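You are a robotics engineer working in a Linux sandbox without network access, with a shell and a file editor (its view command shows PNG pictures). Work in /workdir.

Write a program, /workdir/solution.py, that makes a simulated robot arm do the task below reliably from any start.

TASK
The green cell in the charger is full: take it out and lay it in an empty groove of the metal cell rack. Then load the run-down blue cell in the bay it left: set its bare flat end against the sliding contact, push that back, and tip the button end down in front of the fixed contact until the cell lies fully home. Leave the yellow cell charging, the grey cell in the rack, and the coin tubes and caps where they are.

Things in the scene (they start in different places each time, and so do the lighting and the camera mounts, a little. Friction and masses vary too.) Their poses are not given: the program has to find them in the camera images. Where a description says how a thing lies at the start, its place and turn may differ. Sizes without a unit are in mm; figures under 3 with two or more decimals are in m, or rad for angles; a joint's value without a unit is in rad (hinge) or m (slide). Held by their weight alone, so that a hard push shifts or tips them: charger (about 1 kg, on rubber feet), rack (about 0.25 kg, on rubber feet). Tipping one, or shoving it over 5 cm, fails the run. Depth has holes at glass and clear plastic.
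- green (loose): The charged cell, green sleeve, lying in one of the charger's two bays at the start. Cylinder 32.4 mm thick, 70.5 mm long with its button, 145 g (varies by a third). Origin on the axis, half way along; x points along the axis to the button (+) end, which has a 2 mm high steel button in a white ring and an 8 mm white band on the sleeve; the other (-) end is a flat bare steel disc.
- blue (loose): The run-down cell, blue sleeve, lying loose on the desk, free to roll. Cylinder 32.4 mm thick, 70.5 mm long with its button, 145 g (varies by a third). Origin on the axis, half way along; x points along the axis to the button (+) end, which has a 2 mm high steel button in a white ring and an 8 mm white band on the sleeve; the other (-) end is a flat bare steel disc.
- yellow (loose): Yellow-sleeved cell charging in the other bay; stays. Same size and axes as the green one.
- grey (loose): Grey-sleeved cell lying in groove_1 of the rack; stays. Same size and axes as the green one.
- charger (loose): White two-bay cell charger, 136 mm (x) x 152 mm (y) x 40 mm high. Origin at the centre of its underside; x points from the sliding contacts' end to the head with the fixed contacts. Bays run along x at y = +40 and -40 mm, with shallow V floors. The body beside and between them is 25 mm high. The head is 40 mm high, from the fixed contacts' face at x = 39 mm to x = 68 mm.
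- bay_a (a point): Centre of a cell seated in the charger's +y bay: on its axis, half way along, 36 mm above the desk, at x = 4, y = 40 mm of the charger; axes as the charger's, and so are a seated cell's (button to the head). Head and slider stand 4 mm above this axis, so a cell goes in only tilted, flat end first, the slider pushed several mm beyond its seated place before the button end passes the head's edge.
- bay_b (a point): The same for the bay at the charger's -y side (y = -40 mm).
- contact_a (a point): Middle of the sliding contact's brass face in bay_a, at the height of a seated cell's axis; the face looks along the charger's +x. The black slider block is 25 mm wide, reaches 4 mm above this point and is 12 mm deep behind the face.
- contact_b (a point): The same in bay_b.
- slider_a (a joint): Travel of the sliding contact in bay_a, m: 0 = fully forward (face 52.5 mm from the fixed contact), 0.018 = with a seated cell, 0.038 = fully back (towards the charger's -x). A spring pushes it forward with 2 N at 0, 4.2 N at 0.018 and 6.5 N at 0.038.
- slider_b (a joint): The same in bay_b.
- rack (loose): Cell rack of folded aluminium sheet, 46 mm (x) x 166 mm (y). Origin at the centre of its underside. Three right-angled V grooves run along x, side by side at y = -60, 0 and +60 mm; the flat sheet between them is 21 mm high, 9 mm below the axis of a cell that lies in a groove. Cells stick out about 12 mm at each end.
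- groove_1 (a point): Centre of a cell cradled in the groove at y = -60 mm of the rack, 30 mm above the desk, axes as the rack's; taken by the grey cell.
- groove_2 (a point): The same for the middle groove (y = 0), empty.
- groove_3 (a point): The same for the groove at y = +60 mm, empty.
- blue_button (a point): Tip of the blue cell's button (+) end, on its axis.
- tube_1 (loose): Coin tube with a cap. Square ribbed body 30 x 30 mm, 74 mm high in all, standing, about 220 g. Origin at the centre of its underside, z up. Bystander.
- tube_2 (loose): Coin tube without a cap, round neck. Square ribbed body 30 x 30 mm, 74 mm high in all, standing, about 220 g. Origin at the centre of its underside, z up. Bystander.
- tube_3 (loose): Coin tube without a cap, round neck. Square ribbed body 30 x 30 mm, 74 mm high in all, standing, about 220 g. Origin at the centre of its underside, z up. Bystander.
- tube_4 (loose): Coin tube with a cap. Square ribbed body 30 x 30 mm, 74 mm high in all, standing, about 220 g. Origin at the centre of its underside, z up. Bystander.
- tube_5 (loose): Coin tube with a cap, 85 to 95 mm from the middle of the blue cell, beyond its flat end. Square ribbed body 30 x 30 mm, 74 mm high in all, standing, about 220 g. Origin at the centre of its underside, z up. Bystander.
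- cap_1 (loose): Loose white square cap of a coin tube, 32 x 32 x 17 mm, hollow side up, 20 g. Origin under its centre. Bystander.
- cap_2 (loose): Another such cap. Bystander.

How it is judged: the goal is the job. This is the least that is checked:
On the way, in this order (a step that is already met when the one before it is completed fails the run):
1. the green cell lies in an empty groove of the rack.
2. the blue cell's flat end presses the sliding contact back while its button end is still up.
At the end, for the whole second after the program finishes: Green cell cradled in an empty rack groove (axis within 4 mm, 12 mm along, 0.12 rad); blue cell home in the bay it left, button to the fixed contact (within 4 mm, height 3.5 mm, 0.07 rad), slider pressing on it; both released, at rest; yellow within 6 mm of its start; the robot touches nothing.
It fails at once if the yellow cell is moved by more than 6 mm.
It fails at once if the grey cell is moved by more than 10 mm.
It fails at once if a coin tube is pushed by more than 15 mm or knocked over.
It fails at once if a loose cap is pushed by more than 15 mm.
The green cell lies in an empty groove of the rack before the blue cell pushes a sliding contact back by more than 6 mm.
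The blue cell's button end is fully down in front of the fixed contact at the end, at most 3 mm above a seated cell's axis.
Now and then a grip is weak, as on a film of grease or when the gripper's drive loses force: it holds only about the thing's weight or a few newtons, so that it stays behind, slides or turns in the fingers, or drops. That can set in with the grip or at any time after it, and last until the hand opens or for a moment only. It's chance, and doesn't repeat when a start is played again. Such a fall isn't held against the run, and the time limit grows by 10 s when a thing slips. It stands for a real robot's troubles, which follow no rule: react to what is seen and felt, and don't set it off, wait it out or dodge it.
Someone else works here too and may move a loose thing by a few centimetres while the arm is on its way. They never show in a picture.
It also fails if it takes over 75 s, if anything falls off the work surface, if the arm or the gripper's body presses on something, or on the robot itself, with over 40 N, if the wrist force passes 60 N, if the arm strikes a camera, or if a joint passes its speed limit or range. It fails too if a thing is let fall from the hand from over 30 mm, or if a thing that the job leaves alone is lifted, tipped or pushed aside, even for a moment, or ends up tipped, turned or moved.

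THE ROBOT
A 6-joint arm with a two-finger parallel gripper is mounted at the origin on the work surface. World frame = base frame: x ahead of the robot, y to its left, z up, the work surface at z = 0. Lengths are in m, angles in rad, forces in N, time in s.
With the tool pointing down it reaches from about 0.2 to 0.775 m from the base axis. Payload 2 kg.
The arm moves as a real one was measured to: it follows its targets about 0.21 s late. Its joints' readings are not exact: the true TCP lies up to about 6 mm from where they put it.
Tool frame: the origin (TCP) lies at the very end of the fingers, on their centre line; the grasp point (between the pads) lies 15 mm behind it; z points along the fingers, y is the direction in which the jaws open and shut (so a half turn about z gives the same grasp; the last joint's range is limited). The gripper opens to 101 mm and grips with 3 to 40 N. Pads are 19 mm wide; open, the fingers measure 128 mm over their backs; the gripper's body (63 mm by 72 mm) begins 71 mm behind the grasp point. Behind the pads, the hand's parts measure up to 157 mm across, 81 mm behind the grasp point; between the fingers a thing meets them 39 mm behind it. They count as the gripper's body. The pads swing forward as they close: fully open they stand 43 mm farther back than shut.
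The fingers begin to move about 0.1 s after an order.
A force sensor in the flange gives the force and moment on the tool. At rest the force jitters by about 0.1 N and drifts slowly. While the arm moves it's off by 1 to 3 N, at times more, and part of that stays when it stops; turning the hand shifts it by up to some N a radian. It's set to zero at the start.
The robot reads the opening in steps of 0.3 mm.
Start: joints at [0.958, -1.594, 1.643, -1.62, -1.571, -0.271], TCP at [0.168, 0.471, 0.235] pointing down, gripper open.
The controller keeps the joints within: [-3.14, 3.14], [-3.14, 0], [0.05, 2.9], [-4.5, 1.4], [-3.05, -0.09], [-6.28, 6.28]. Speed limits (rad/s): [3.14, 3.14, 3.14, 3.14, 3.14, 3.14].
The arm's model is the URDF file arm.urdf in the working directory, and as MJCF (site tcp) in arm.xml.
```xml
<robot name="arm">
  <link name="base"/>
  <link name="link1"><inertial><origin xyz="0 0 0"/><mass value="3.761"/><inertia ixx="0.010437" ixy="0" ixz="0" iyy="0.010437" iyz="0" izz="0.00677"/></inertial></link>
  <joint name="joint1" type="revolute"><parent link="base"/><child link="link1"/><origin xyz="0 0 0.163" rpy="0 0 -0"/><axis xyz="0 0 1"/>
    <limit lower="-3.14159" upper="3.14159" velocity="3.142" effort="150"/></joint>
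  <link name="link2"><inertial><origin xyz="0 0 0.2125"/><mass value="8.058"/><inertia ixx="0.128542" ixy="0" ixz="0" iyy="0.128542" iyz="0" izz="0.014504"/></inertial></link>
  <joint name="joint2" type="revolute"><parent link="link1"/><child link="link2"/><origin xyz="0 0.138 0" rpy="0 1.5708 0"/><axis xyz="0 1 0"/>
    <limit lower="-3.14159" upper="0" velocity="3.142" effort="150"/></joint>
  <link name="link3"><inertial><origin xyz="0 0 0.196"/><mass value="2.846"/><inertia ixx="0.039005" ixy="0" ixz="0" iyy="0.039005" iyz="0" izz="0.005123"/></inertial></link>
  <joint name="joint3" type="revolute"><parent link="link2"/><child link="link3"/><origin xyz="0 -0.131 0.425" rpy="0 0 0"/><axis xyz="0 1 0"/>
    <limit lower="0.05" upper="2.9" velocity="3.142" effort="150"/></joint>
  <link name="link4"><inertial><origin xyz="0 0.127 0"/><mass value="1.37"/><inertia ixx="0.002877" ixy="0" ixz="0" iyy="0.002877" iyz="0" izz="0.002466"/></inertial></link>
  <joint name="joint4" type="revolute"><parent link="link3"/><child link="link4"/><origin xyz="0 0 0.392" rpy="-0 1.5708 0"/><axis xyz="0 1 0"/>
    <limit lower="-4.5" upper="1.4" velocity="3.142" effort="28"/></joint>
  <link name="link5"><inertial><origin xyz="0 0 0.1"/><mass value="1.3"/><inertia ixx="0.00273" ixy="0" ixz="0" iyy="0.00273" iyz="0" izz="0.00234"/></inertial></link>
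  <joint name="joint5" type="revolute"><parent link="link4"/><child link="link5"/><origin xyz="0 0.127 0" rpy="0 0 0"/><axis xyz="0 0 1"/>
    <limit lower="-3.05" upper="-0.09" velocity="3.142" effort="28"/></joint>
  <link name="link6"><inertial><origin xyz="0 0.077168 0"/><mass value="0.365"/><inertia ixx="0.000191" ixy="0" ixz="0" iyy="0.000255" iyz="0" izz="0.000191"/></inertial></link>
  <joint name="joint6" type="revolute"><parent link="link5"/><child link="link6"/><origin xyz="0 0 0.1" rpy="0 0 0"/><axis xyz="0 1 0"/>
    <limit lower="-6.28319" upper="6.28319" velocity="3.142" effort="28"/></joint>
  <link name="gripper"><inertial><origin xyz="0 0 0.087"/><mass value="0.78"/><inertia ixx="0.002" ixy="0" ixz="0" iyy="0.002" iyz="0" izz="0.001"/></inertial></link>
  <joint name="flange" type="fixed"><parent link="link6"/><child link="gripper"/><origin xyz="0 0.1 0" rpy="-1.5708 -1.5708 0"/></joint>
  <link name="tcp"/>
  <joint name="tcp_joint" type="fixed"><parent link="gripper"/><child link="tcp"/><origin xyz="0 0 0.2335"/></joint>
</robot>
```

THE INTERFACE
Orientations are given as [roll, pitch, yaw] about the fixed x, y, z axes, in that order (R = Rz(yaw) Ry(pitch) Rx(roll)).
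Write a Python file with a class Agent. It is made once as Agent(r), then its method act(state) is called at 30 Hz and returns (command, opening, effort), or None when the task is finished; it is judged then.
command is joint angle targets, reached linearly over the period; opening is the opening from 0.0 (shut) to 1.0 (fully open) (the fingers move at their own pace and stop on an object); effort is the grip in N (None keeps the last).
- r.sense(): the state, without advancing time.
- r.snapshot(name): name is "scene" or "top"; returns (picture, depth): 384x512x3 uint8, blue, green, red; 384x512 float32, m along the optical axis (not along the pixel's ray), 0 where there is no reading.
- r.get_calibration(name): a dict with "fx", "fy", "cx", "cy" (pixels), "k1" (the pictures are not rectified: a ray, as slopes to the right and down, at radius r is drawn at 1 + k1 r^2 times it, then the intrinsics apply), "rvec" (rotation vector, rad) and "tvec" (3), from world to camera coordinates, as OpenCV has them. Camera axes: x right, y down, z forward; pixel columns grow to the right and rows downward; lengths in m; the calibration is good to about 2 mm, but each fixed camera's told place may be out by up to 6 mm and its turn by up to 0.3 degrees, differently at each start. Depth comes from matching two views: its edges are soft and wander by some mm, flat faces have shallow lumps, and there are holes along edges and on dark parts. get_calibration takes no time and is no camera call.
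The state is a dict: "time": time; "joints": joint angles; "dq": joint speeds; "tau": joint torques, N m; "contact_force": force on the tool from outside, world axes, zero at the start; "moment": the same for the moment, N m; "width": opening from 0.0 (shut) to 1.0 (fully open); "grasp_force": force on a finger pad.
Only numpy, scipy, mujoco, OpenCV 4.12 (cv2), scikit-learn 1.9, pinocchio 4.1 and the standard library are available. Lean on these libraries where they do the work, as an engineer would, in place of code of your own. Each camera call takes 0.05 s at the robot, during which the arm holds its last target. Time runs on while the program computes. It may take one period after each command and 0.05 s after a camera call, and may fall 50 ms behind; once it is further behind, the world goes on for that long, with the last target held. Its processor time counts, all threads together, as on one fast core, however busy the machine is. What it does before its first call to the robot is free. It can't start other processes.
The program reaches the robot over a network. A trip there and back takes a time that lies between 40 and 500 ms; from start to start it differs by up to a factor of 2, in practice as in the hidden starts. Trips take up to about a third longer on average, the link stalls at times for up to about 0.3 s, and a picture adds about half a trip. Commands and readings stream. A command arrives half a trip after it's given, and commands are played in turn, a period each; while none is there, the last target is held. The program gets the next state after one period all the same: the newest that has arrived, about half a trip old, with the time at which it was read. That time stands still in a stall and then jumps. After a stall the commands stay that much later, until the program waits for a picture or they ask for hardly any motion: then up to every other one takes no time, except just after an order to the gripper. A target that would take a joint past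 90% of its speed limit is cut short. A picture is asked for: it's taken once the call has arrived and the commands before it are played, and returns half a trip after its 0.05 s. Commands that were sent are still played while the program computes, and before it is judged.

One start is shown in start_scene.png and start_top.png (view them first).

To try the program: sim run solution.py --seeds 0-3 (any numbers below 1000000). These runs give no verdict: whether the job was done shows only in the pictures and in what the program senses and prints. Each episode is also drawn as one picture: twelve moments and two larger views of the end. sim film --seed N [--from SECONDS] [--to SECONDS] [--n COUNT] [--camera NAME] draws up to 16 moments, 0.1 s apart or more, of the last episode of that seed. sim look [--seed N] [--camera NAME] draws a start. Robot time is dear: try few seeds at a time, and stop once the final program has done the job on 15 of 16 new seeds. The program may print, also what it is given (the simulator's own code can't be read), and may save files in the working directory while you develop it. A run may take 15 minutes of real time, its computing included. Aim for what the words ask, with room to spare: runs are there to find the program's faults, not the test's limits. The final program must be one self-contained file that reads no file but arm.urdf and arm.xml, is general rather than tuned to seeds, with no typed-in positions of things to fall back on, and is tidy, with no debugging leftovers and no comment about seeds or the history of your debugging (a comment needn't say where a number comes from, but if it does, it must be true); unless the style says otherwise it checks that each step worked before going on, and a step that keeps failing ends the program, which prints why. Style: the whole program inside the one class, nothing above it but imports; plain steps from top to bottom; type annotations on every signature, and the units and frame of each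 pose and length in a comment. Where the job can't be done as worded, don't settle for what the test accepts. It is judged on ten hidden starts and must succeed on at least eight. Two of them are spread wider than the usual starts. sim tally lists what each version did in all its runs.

View /workdir/start_scene.png

View /workdir/start_top.png

```bash
cd /workdir; ls -la; cat arm.xml; sim --help; nproc; which python python3; python3 --version
```

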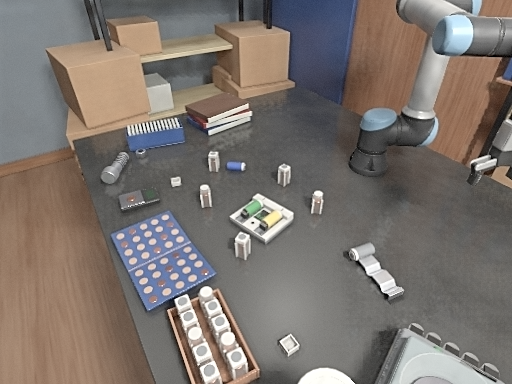

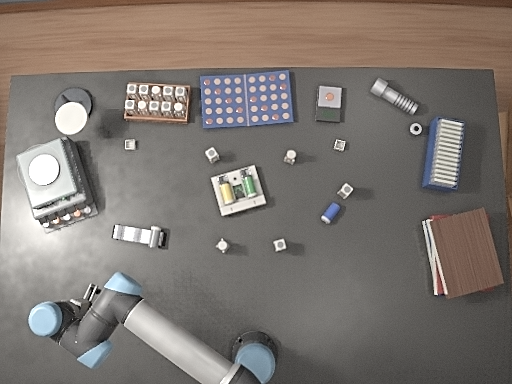

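```text
total 592
drwxr-xr-x  3 agent agent   4096 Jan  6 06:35 .
drwxr-xr-x 23 root  root    4096 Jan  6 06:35 ..
-rw-r--r--  1 agent agent   2854 Jan  1  1970 arm.urdf
-rw-r--r--  1 agent agent   1909 Jan  1  1970 arm.xml
drwxr-xr-x  2 agent agent   4096 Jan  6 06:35 pics
-rw-r--r--  1 agent agent 297075 Jan  1  1970 start_scene.png
-rw-r--r--  1 agent agent 284944 Jan  1  1970 start_top.png
<mujoco model="arm">
  <compiler angle="radian" eulerseq="XYZ"/>
  <worldbody>
    <body name="link1" pos="0 0 0.163" euler="0 0 -0">
      <joint name="joint1" axis="0 0 1" range="-3.14159 3.14159" armature="2.91"/>
      <inertial pos="0 0 0" mass="3.761" fullinertia="0.010437 0.010437 0.00677 0 0 0"/>
      <body name="link2" pos="0 0.138 0" euler="0 1.5708 0">
        <joint name="joint2" axis="0 1 0" range="-3.14159 0" armature="2.91"/>
        <inertial pos="0 0 0.2125" mass="8.058" fullinertia="0.128542 0.128542 0.014504 0 0 0"/>
        <body name="link3" pos="0 -0.131 0.425" euler="0 0 0">
          <joint name="joint3" axis="0 1 0" range="0.05 2.9" armature="2.58"/>
          <inertial pos="0 0 0.196" mass="2.846" fullinertia="0.039005 0.039005 0.005123 0 0 0"/>
          <body name="link4" pos="0 0 0.392" euler="-0 1.5708 0">
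            <joint name="joint4" axis="0 1 0" range="-4.5 1.4" armature="0.302"/>
            <inertial pos="0 0.127 0" mass="1.37" fullinertia="0.002877 0.002877 0.002466 0 0 0"/>
            <body name="link5" pos="0 0.127 0" euler="0 0 0">
              <joint name="joint5" axis="0 0 1" range="-3.05 -0.09" armature="0.297"/>
              <inertial pos="0 0 0.1" mass="1.3" fullinertia="0.00273 0.00273 0.00234 0 0 0"/>
              <body name="link6" pos="0 0 0.1" euler="0 0 0">
                <joint name="joint6" axis="0 1 0" range="-6.28319 6.28319" armature="0.292"/>
                <inertial pos="0 0.077168 0" mass="0.365" fullinertia="0.000191 0.000255 0.000191 0 0 0"/>
                <body name="gripper" pos="0 0.1 0" euler="-1.5708 -1.5708 0">
                  <inertial pos="0 0 0.087" mass="0.78" diaginertia="0.002 0.002 0.001"/>
                  <site name="tcp" pos="0 0 0.2335"/>
                </body>
              </body>
            </body>
          </body>
        </body>
      </body>
    </body>
  </worldbody>
</mujoco>usage: sim [-h] {run,look,film,tally} ...

positional arguments:
  {run,look,film,tally}

options:
  -h, --help            show this help message and exit
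4
/bin/python
/bin/python3
Python 3.13.15
```

```bash
cd /workdir; for c in run look film tally; do sim $c --help; done; sim tally; ls pics; python -c "import matplotlib" ; python -c "import PIL"; pip list 2>/dev/null
```

```text
usage: sim run [-h] [--seeds SEEDS] [--film] program

positional arguments:
  program

options:
  -h, --help     show this help message and exit
  --seeds SEEDS
  --film
usage: sim look [-h] [--seed SEED] [--camera CAMERA]

options:
  -h, --help       show this help message and exit
  --seed SEED
  --camera CAMERA
usage: sim film [-h] [--seed SEED] [--from START] [--to STOP] [--n N]
                [--camera CAMERA]

options:
  -h, --help       show this help message and exit
  --seed SEED
  --from START
  --to STOP
  --n N
  --camera CAMERA
usage: sim tally [-h] [program]

positional arguments:
  program

options:
  -h, --help  show this help message and exit
no runs yet
Traceback (most recent call last):
  File "<string>", line 1, in <module>
    import matplotlib
ModuleNotFoundError: No module named 'matplotlib'
```

```bash
cd /workdir; mkdir -p data dev; cat > dev/cap.py <<'E'
import numpy as np, pickle, time, os
class Agent:
    def __init__(self, r):
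        self.r=r
    def act(self, s):
        r=self.r
        d={'s0':s,'cal':{n:r.get_calibration(n) for n in('scene','top')},'im':{'scene':[],'top':[]}}
        for i in range(2):
            for n in('scene','top'):
                d['im'][n].append(r.snapshot(n)); print(n, r.sense()['time'])
        k=len([f for f in os.listdir('/workdir/data') if f.startswith('cap')])
        pickle.dump(d,open(f'/workdir/data/cap{k}.pkl','wb'))
        print(k,s,d['cal'])
        return None
E
time sim run dev/cap.py --seeds 0-1; ls data pics
```

```text
seed 0: ran (1.93 s)
  peaks (forces smoothed over 0.04 s; joint_speed as a share of its limit): {'wrist_N': 0.03, 'joint_speed': 0.0}
  printed:
    scene 0.1167
    top 0.2667
    scene 0.45
    top 0.5917
    1 {'time': 0.0, 'joints': array([ 0.957684, -1.593912,  1.643424, -1.6203  , -1.5708  , -0.271332]), 'dq': array([ 6.11300049e-04, -2.69857302e-04, -9.02713119e-04, -3.30953277e-04,
           -5.81670435e-04, -8.48242648e-05]), 'tau': array([ 8.84338862e-03, -2.14535157e+01, -2.24901909e+01, -2.39186195e+00,
           -2.94750699e-03,  4.11384428e-03]), 'contact_force': array([0., 0., 0.]), 'moment': array([-6.42732260e-05, -9.04344824e-04,  5.47047589e-04]), 'grasp_force': 0.0, 'width': 1.0000396825396827} {'scene': {'fx': 316.31219321320435, 'fy': 316.31219321320435, 'cx': 258.81523932177055, 'cy': 194.28605721646505, 'k1': -0.03196665649118435, 'rvec': array([ 0.75284295,  2.53064007, -1.17765958]), 'tvec': array([ 0.4165087 , -0.14001652,  1.28943434])}, 'top': {'fx': 516.6041614200464, 'fy': 516.6041614200464, 'cx': 249.07675317422817, 'cy': 194.1372823516615, 'k1': -0.16039590410796273, 'rvec': array([ 2.14161037, -2.1572611 ,  0.15174571]), 'tvec': array([-0.01053021,  0.51738512,  1.66839675])}}
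seed 1: ran (1.96 s)
  peaks (forces smoothed over 0.04 s; joint_speed as a share of its limit): {'wrist_N': 0.03, 'joint_speed': 0.0}
  printed:
    scene 0.125
    top 0.3083
    scene 0.4583
    top 0.625
    0 {'time': 0.0, 'joints': array([ 0.957708, -1.593888,  1.6434  , -1.620312, -1.5708  , -0.271296]), 'dq': array([-3.70829357e-05,  1.87207483e-04, -7.64424205e-04,  2.02510488e-05,
            1.22257702e-03,  7.33286163e-04]), 'tau': array([ 1.10790585e-02, -2.14670348e+01, -2.24850883e+01, -2.39033090e+00,
            8.44496913e-03,  9.59062403e-03]), 'contact_force': array([0., 0., 0.]), 'moment': array([0.01048187, 0.00698751, 0.00394968]), 'grasp_force': 0.0, 'width': 1.0000396825396827} {'scene': {'fx': 316.31219321320435, 'fy': 316.31219321320435, 'cx': 258.81523932177055, 'cy': 194.28605721646505, 'k1': -0.03196665649118435, 'rvec': array([ 0.78001018,  2.50778982, -1.18413534]), 'tvec': array([ 0.40921724, -0.15084739,  1.26057187])}, 'top': {'fx': 516.6041614200464, 'fy': 516.6041614200464, 'cx': 249.07675317422817, 'cy': 194.1372823516615, 'k1': -0.16039590410796273, 'rvec': array([ 2.12299386, -2.1672194 ,  0.15270698]), 'tvec': array([0.01096894, 0.51009599, 1.69005556])}}
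2 run
data:
cap0.pkl
cap1.pkl

pics:

real	0m8.554s
user	0m0.038s
sys	0m0.004s
```

```bash
cd /workdir; cat > dev/util.py <<'E'
import numpy as np, cv2, pickle
def load(k): return pickle.load(open(f'/workdir/data/{k}.pkl','rb'))
def rays(c):
    u,v=np.meshgrid(np.arange(512),np.arange(384))
    xd=(u-c['cx'])/c['fx']; yd=(v-c['cy'])/c['fy']; x,y=xd,yd
    for i in range(15):
        f=1+c['k1']*(x*x+y*y); x=xd/f;y=yd/f
    return np.dstack([x,y,np.ones_like(x)])
def cloud(c,d):
    R=cv2.Rodrigues(c['rvec'])[0]
    return (rays(c)*d[...,None]-c['tvec'])@R
def proj(c,P):
    R=cv2.Rodrigues(c['rvec'])[0]
    p=np.asarray(P)@R.T+c['tvec']; x=p[...,0]/p[...,2];y=p[...,1]/p[...,2]; f=1+c['k1']*(x*x+y*y)
    return np.stack([c['fx']*x*f+c['cx'],c['fy']*y*f+c['cy']],-1)
def hm(z,d,lo=-.01,hi=.08):
    im=cv2.applyColorMap(np.clip((z-lo)/(hi-lo)*255,0,255).astype(np.uint8),cv2.COLORMAP_TURBO); im[d==0]=0; return im
E
cat > dev/v.py <<'E'
import sys; sys.path.insert(0,'dev')
from util import *
D=load(sys.argv[1])
for n,box in(('top',(90,120,390,280)),('scene',(160,130,420,320))):
    im,d=D['im'][n][0]; c=D['cal'][n]; P=cloud(c,d)
    R=cv2.Rodrigues(c['rvec'])[0]; print(n,-R.T@c['tvec'])
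    x0,y0,x1,y1=box
    a=np.vstack([im[y0:y1,x0:x1],hm(P[...,2],d)[y0:y1,x0:x1]])
    cv2.imwrite(f'pics/v_{n}.png',cv2.resize(a,None,fx=4,fy=4,interpolation=cv2.INTER_NEAREST))
    im2,d2=D['im'][n][1]; m=(d>0)&(d2>0); print('diff',np.median(abs(d-d2)[m]),np.std(im.astype(float)-im2))
E
python dev/v.py cap1
```

View /workdir/pics/v_top.png

View /workdir/pics/v_scene.png

```text
top [ 0.27972736 -0.01149744  1.72422922]
diff 0.0051053762 3.198231727187807
scene [0.94578823 0.66852399 0.7171369 ]
diff 0.0030738115 2.6544548166885704
```

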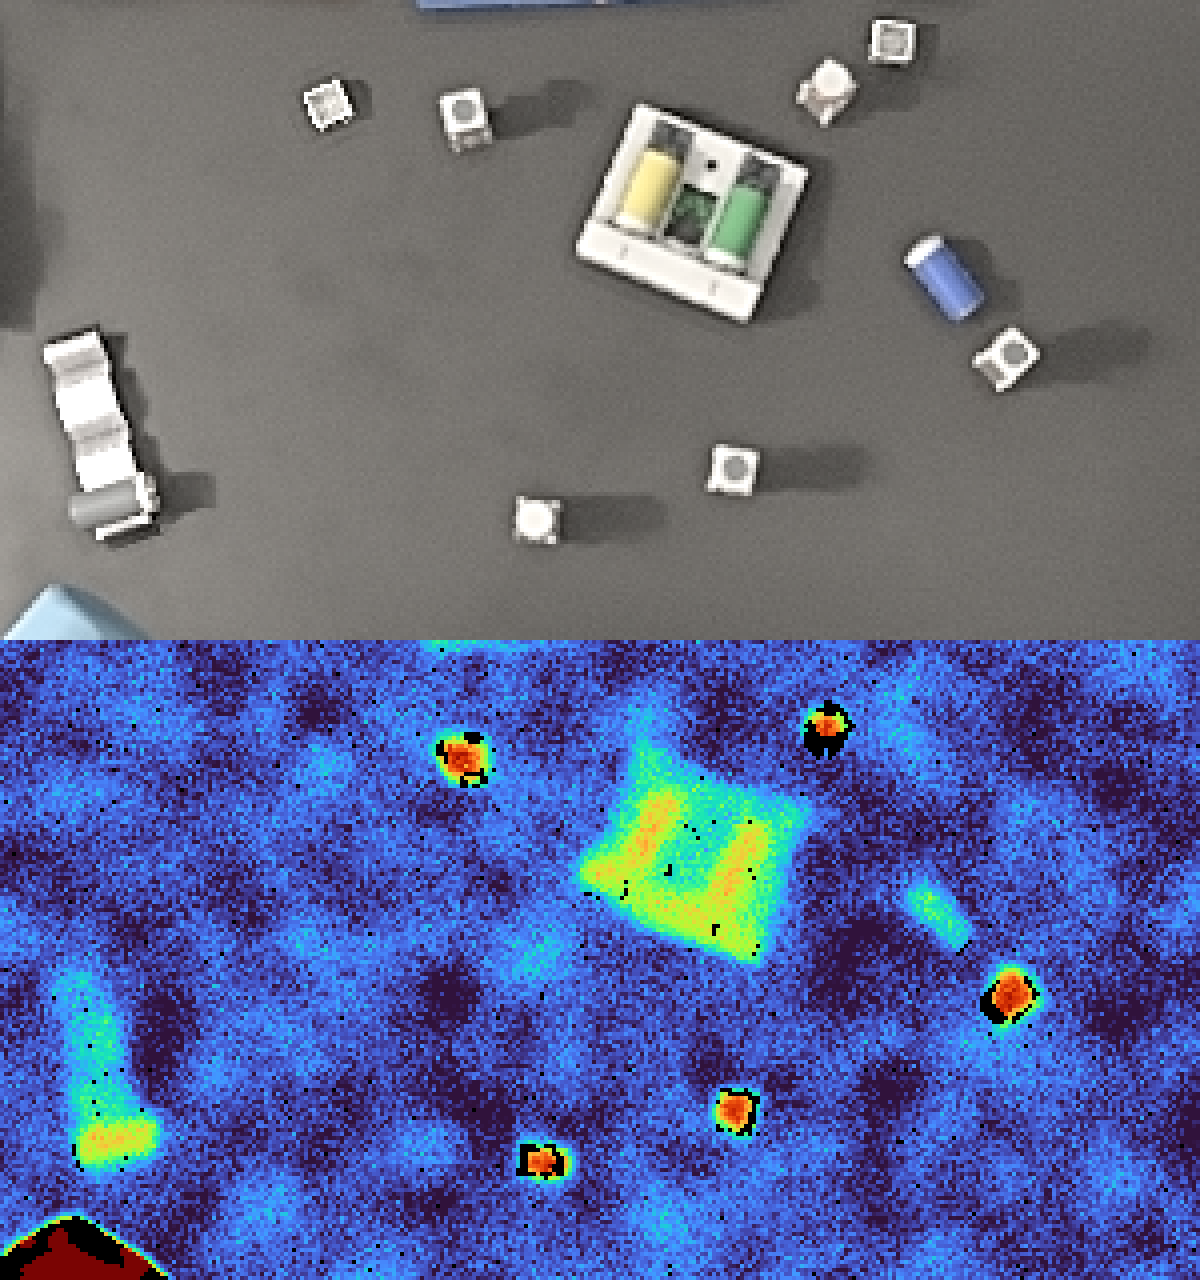

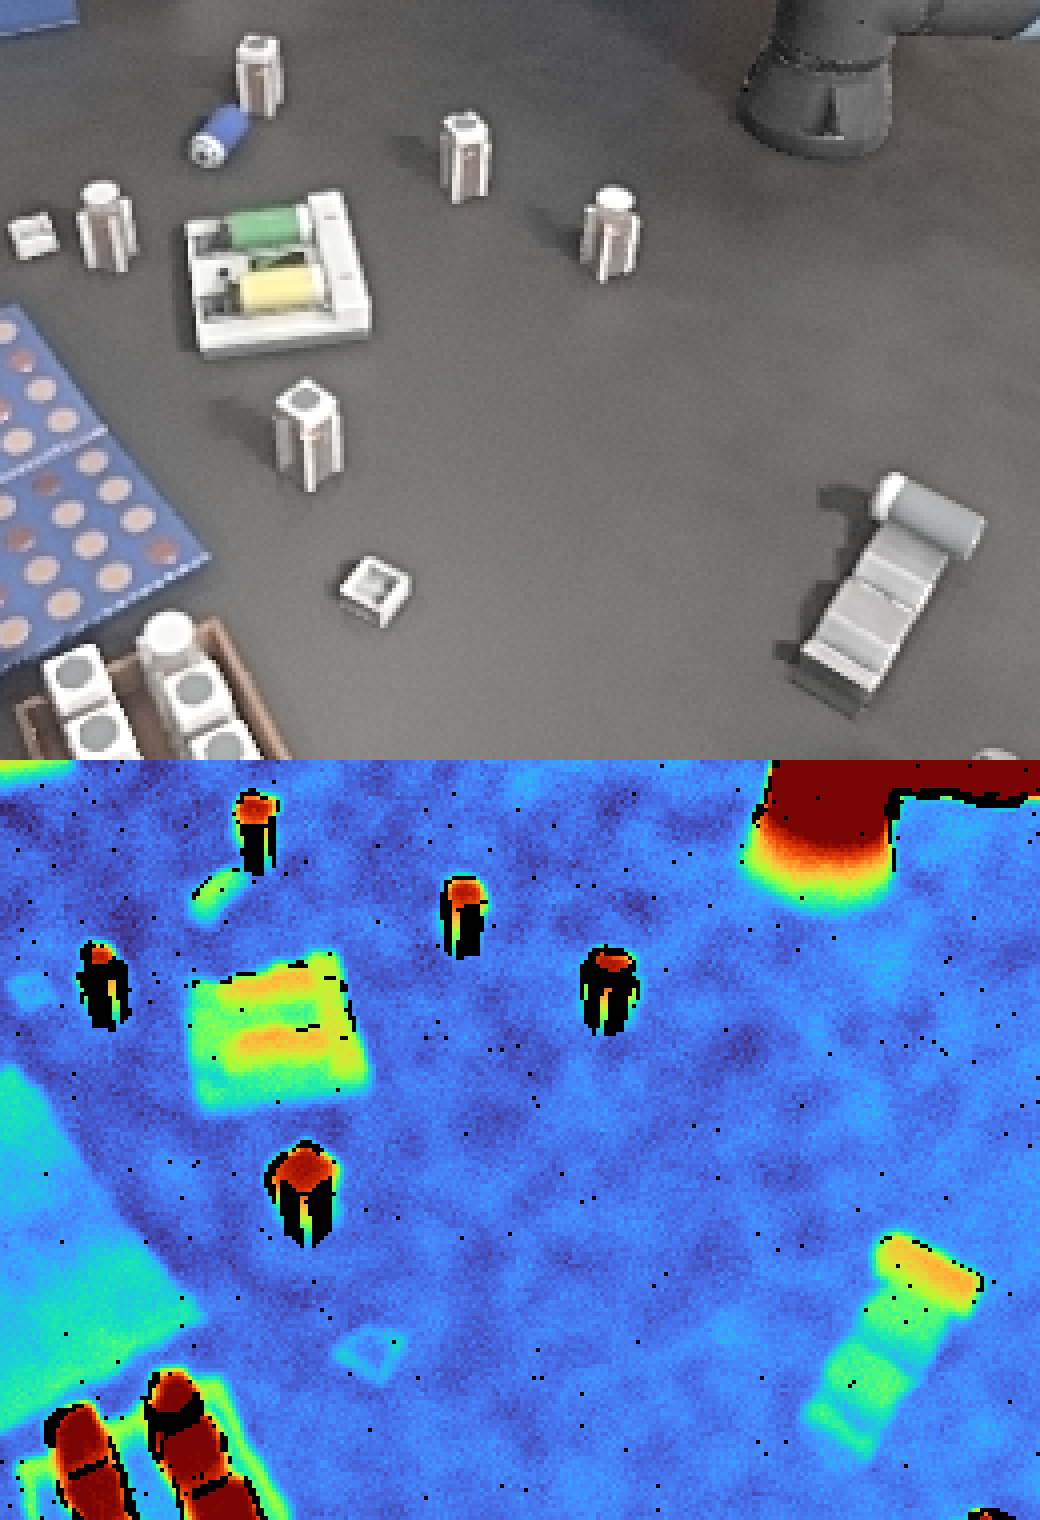

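```bash
cd /workdir; time sim look --seed 2 --camera top; sim look --seed 2; sim look --seed 2 --camera foo; ls pics
```

```text
picture: /workdir/pics/look_1.png
picture: /workdir/pics/look_2.png
look_1.png
look_2.png
v_scene.png
v_top.png

real	0m5.191s
user	0m0.048s
sys	0m0.012s
refused: cameras: scene, top
```

```bash
cd /workdir; for s in $(seq 3 22); do p=$(sim look --seed $s --camera top | awk '{print $2}'); mv $p data/top_$s.png; done; python - <<'E'
import cv2,numpy as np
ims=[cv2.imread(f'data/top_{s}.png') for s in range(3,23)]
print(ims[0].shape)
ims=[cv2.resize(i,(512,384))[60:330,40:470] for i in ims]
cv2.imwrite('pics/m.png',np.vstack([np.hstack(ims[i*4:i*4+4]) for i in range(5)]))
E
```

View /workdir/pics/m.png

```text
(384, 512, 3)
```

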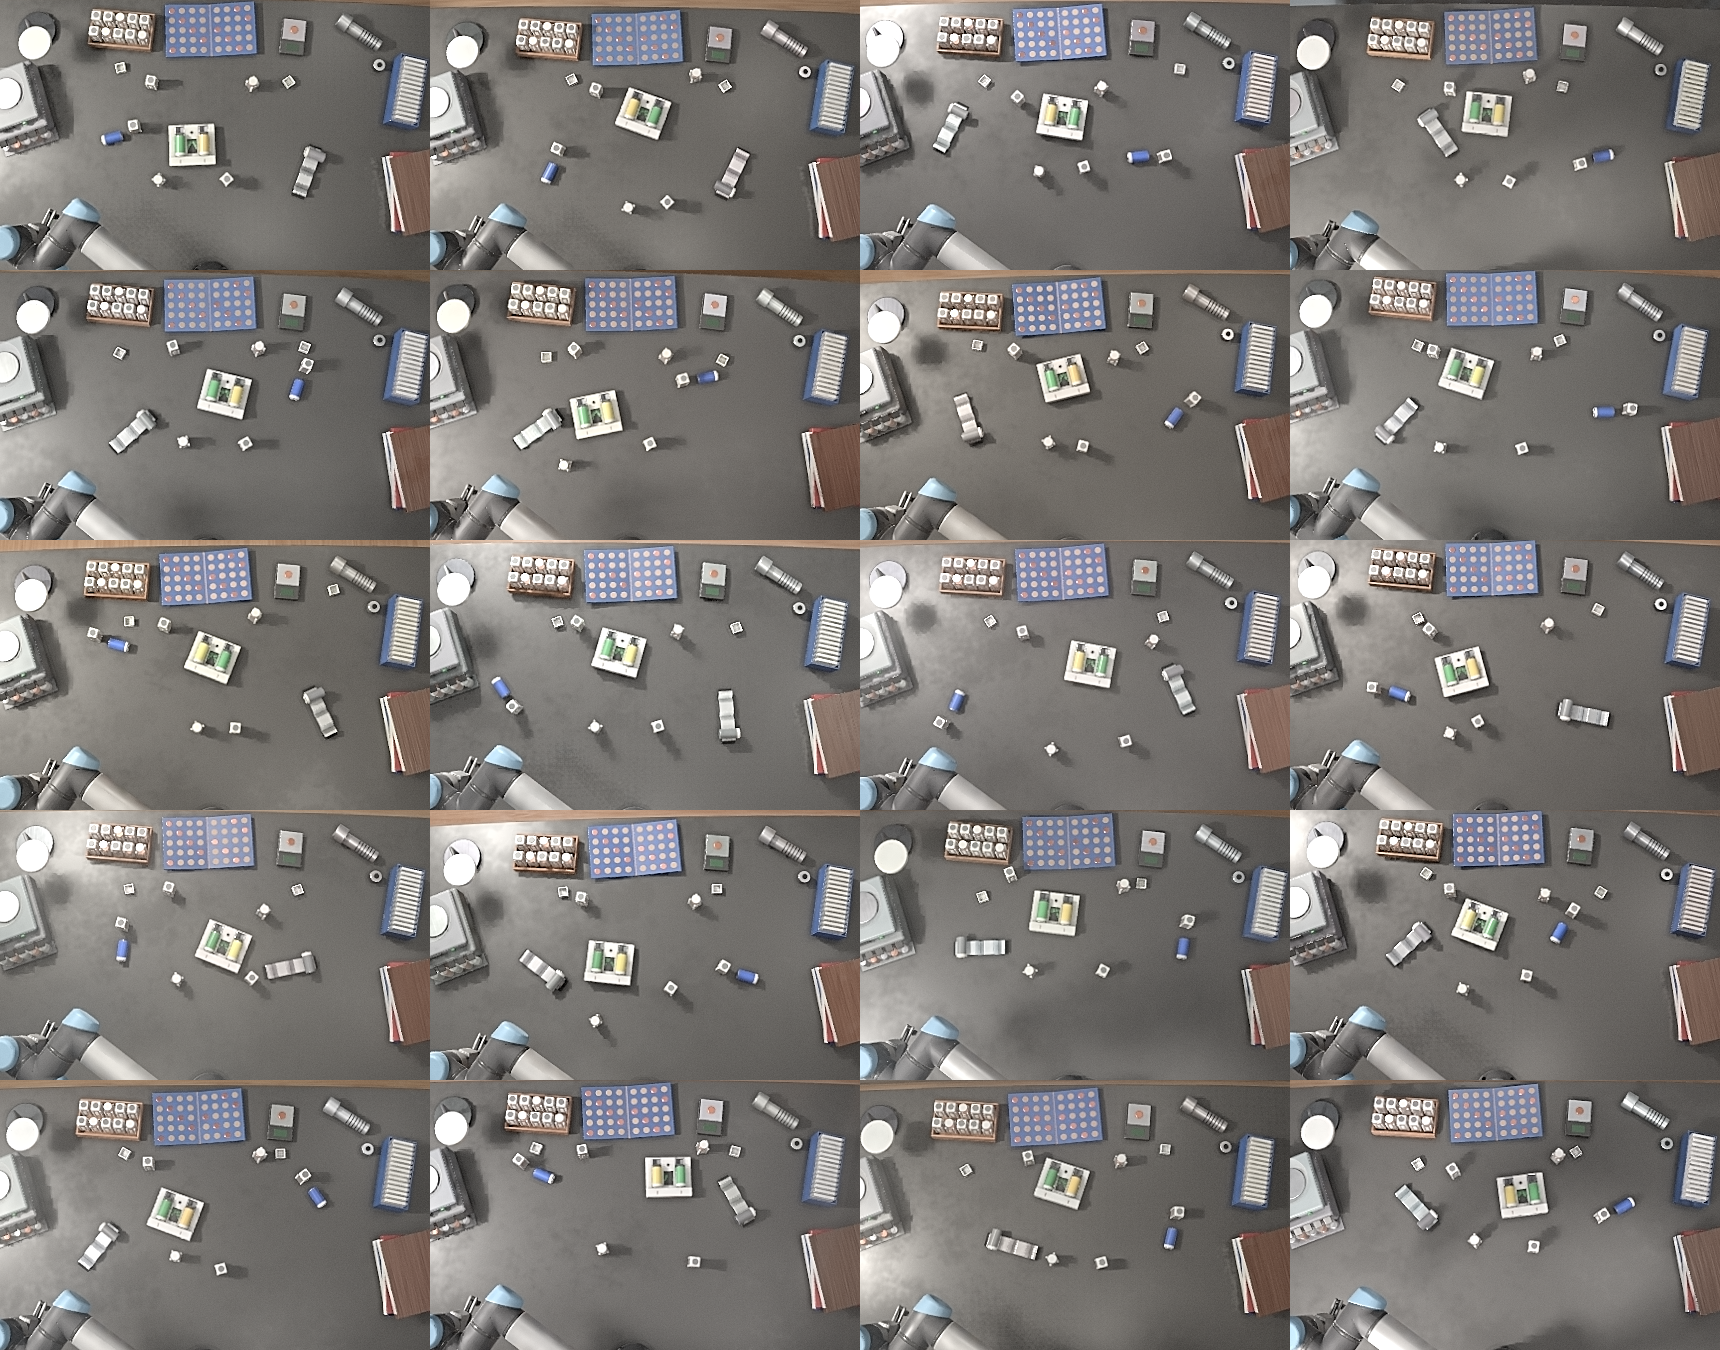

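```bash
cd /workdir; cat > dev/base.py <<'E'
import numpy as np, pickle, time, os, mujoco
from scipy.spatial.transform import Rotation as Rot
class Agent:
    def __init__(self, r):
        self.r=r; self.m=mujoco.MjModel.from_xml_path('arm.xml'); self.d=mujoco.MjData(self.m)
        self.g=None; self.log=[]; self.shots=[]; self.open=1.; self.eff=20.
    def fk(self,q):
        self.d.qpos[:]=q; mujoco.mj_kinematics(self.m,self.d); mujoco.mj_comPos(self.m,self.d)
        return self.d.site_xpos[0].copy(), self.d.site_xmat[0].reshape(3,3).copy()
    def ik(self,p,R):
        q=self.q.copy(); J=np.zeros((6,6))
        for i in range(10):
            p0,R0=self.fk(q); e=np.r_[p-p0,Rot.from_matrix(R@R0.T).as_rotvec()]
            if abs(e).max()<1e-6: break
            mujoco.mj_jacSite(self.m,self.d,J[:3],J[3:],0); q+=np.linalg.solve(J,e)
        return q
    def move(self,p,R,T):
        p0,R0=self.fk(self.q); w=Rot.from_matrix(R@R0.T).as_rotvec(); n=int(T*30); p=np.array(p)
        for i in range(1,n+1):
            s=i/n; s=s**3*(10-15*s+6*s*s)
            self.q=self.ik(p0+s*(p-p0),Rot.from_rotvec(s*w).as_matrix()@R0); yield
    def wait(self,T):
        for i in range(int(T*30)): yield
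    def shot(self,tag):
        im={n:self.r.snapshot(n) for n in('scene','top')}
        self.shots.append(dict(tag=tag,im=im,s=self.r.sense(),q=self.q.copy()))
    def act(self,s):
        self.s=s
        if self.g is None: self.q=s['joints'].copy(); self.g=self.run()
        try: next(self.g)
        except StopIteration:
            pickle.dump(dict(log=self.log,shots=self.shots,cal={n:self.r.get_calibration(n) for n in('scene','top')}),open(f'/workdir/data/{self.name}.pkl','wb')); return None
        self.log.append((s,self.q.copy(),self.open,self.eff))
        return self.q,self.open,self.eff
    def hand(self,yaw,lean=0):
        return (Rot.from_euler('z',yaw)*Rot.from_euler('y',lean)*Rot.from_euler('x',np.pi)).as_matrix()
E
python - <<'E'
import sys; sys.path.insert(0,'dev')
from util import *
from base import *
a=Agent(None); p,R=a.fk([0.958, -1.594, 1.643, -1.62, -1.571, -0.271]); print(p,R)
D=load('cap1'); c=D['cal']['top']; r=rays(c); Rc=cv2.Rodrigues(c['rvec'])[0]; o=-Rc.T@c['tvec']
for u,v,z in((90+740/4,120+222/4,.045),(90+650/4,120+185/4,.045),(90+945/4,120+280/4,.02),(90+300/4,120+350/4,0)):
    d=r[int(v),int(u)]@Rc; print(o+d*(z-o[2])/d[2])
E
```

```text
[0.16751244 0.47111225 0.23520352] [[ 3.35176588e-01  9.42155282e-01  2.82992917e-04]
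 [ 9.42155315e-01 -3.35176612e-01  4.22284482e-05]
 [ 1.34638363e-04  2.52469293e-04 -9.99999959e-01]]
[ 0.57925295 -0.10034474  0.045     ]
[ 0.61002763 -0.02464576  0.045     ]
[ 0.53170199 -0.2719233   0.02      ]
[0.48063255 0.26955951 0.        ]
```

```bash
cd /workdir; cat dev/base.py > dev/e1.py; cat >> dev/e1.py <<'E'
    name='e1'
    def touch(self,p,R,v=.006):
        p=np.array(p); yield from self.wait(.5); f0=self.s['contact_force'].copy()
        while p[2]>-.03 and self.s['contact_force'][2]-f0[2]<3:
            p[2]-=v/30; self.q=self.ik(p,R); yield
        yield from self.wait(.6)
        print('touch',p,self.fk(self.s['joints'])[0],self.s['contact_force']-f0,self.s['width'])
    def run(self):
        self.shot('start'); self.open=0
        y=-.38
        yield from self.move([.58,-.1,.11],self.hand(y,.55),2.5); yield from self.wait(.6); self.shot('lean shut')
        self.open=.6; yield from self.wait(1.2); self.shot('lean open')
        yield from self.move([.58,-.1,.09],self.hand(y,0),1.2); yield from self.wait(.6); self.shot('vert open')
        self.open=0
        yield from self.move([.47,.1,.11],self.hand(y,.55),1.5); yield from self.wait(.6); self.shot('desk lean shut')
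        R=self.hand(y)
        yield from self.move([.47,.1,.012],R,1.5); yield from self.touch([.47,.1,.012],R); self.shot('touch')
        yield from self.move([.47,.1,.012],R,.5); self.open=.32; yield from self.wait(.5); yield from self.move([.47,.1,.006],R,.5); yield from self.touch([.47,.1,.006],R)
        self.open=.62; yield from self.wait(.5); yield from self.touch(self.fk(self.q)[0],R)
        yield from self.move([.47,.1,.05],R,.7); self.open=0; self.eff=3; yield from self.wait(2)
E
sim run dev/e1.py --seeds 0
```

```text
seed 0: ran (25.8 s, 0.12 s of it while the program computed)
  peaks (forces smoothed over 0.04 s; joint_speed as a share of its limit): {'wrist_N': 50.9, 'joint_speed': 0.38}
  printed:
    touch [0.47  0.1   0.001] [0.47018542 0.10008068 0.00249883] [-22.21691244   0.87700893  45.88402314] 0.0
    touch [ 0.47    0.1    -0.0024] [ 0.47020402  0.100071   -0.00099695] [-21.59582404  -1.23114731  43.69069301] 0.322797619047619
    touch [ 0.46999994  0.1        -0.01099998] [ 0.47023589  0.10002517 -0.00971038] [-21.52751801  -2.21134793  40.4273001 ] 0.6234424603174603
seed 0 drawn, picture: /workdir/pics/film_3_0.png
1 run
```

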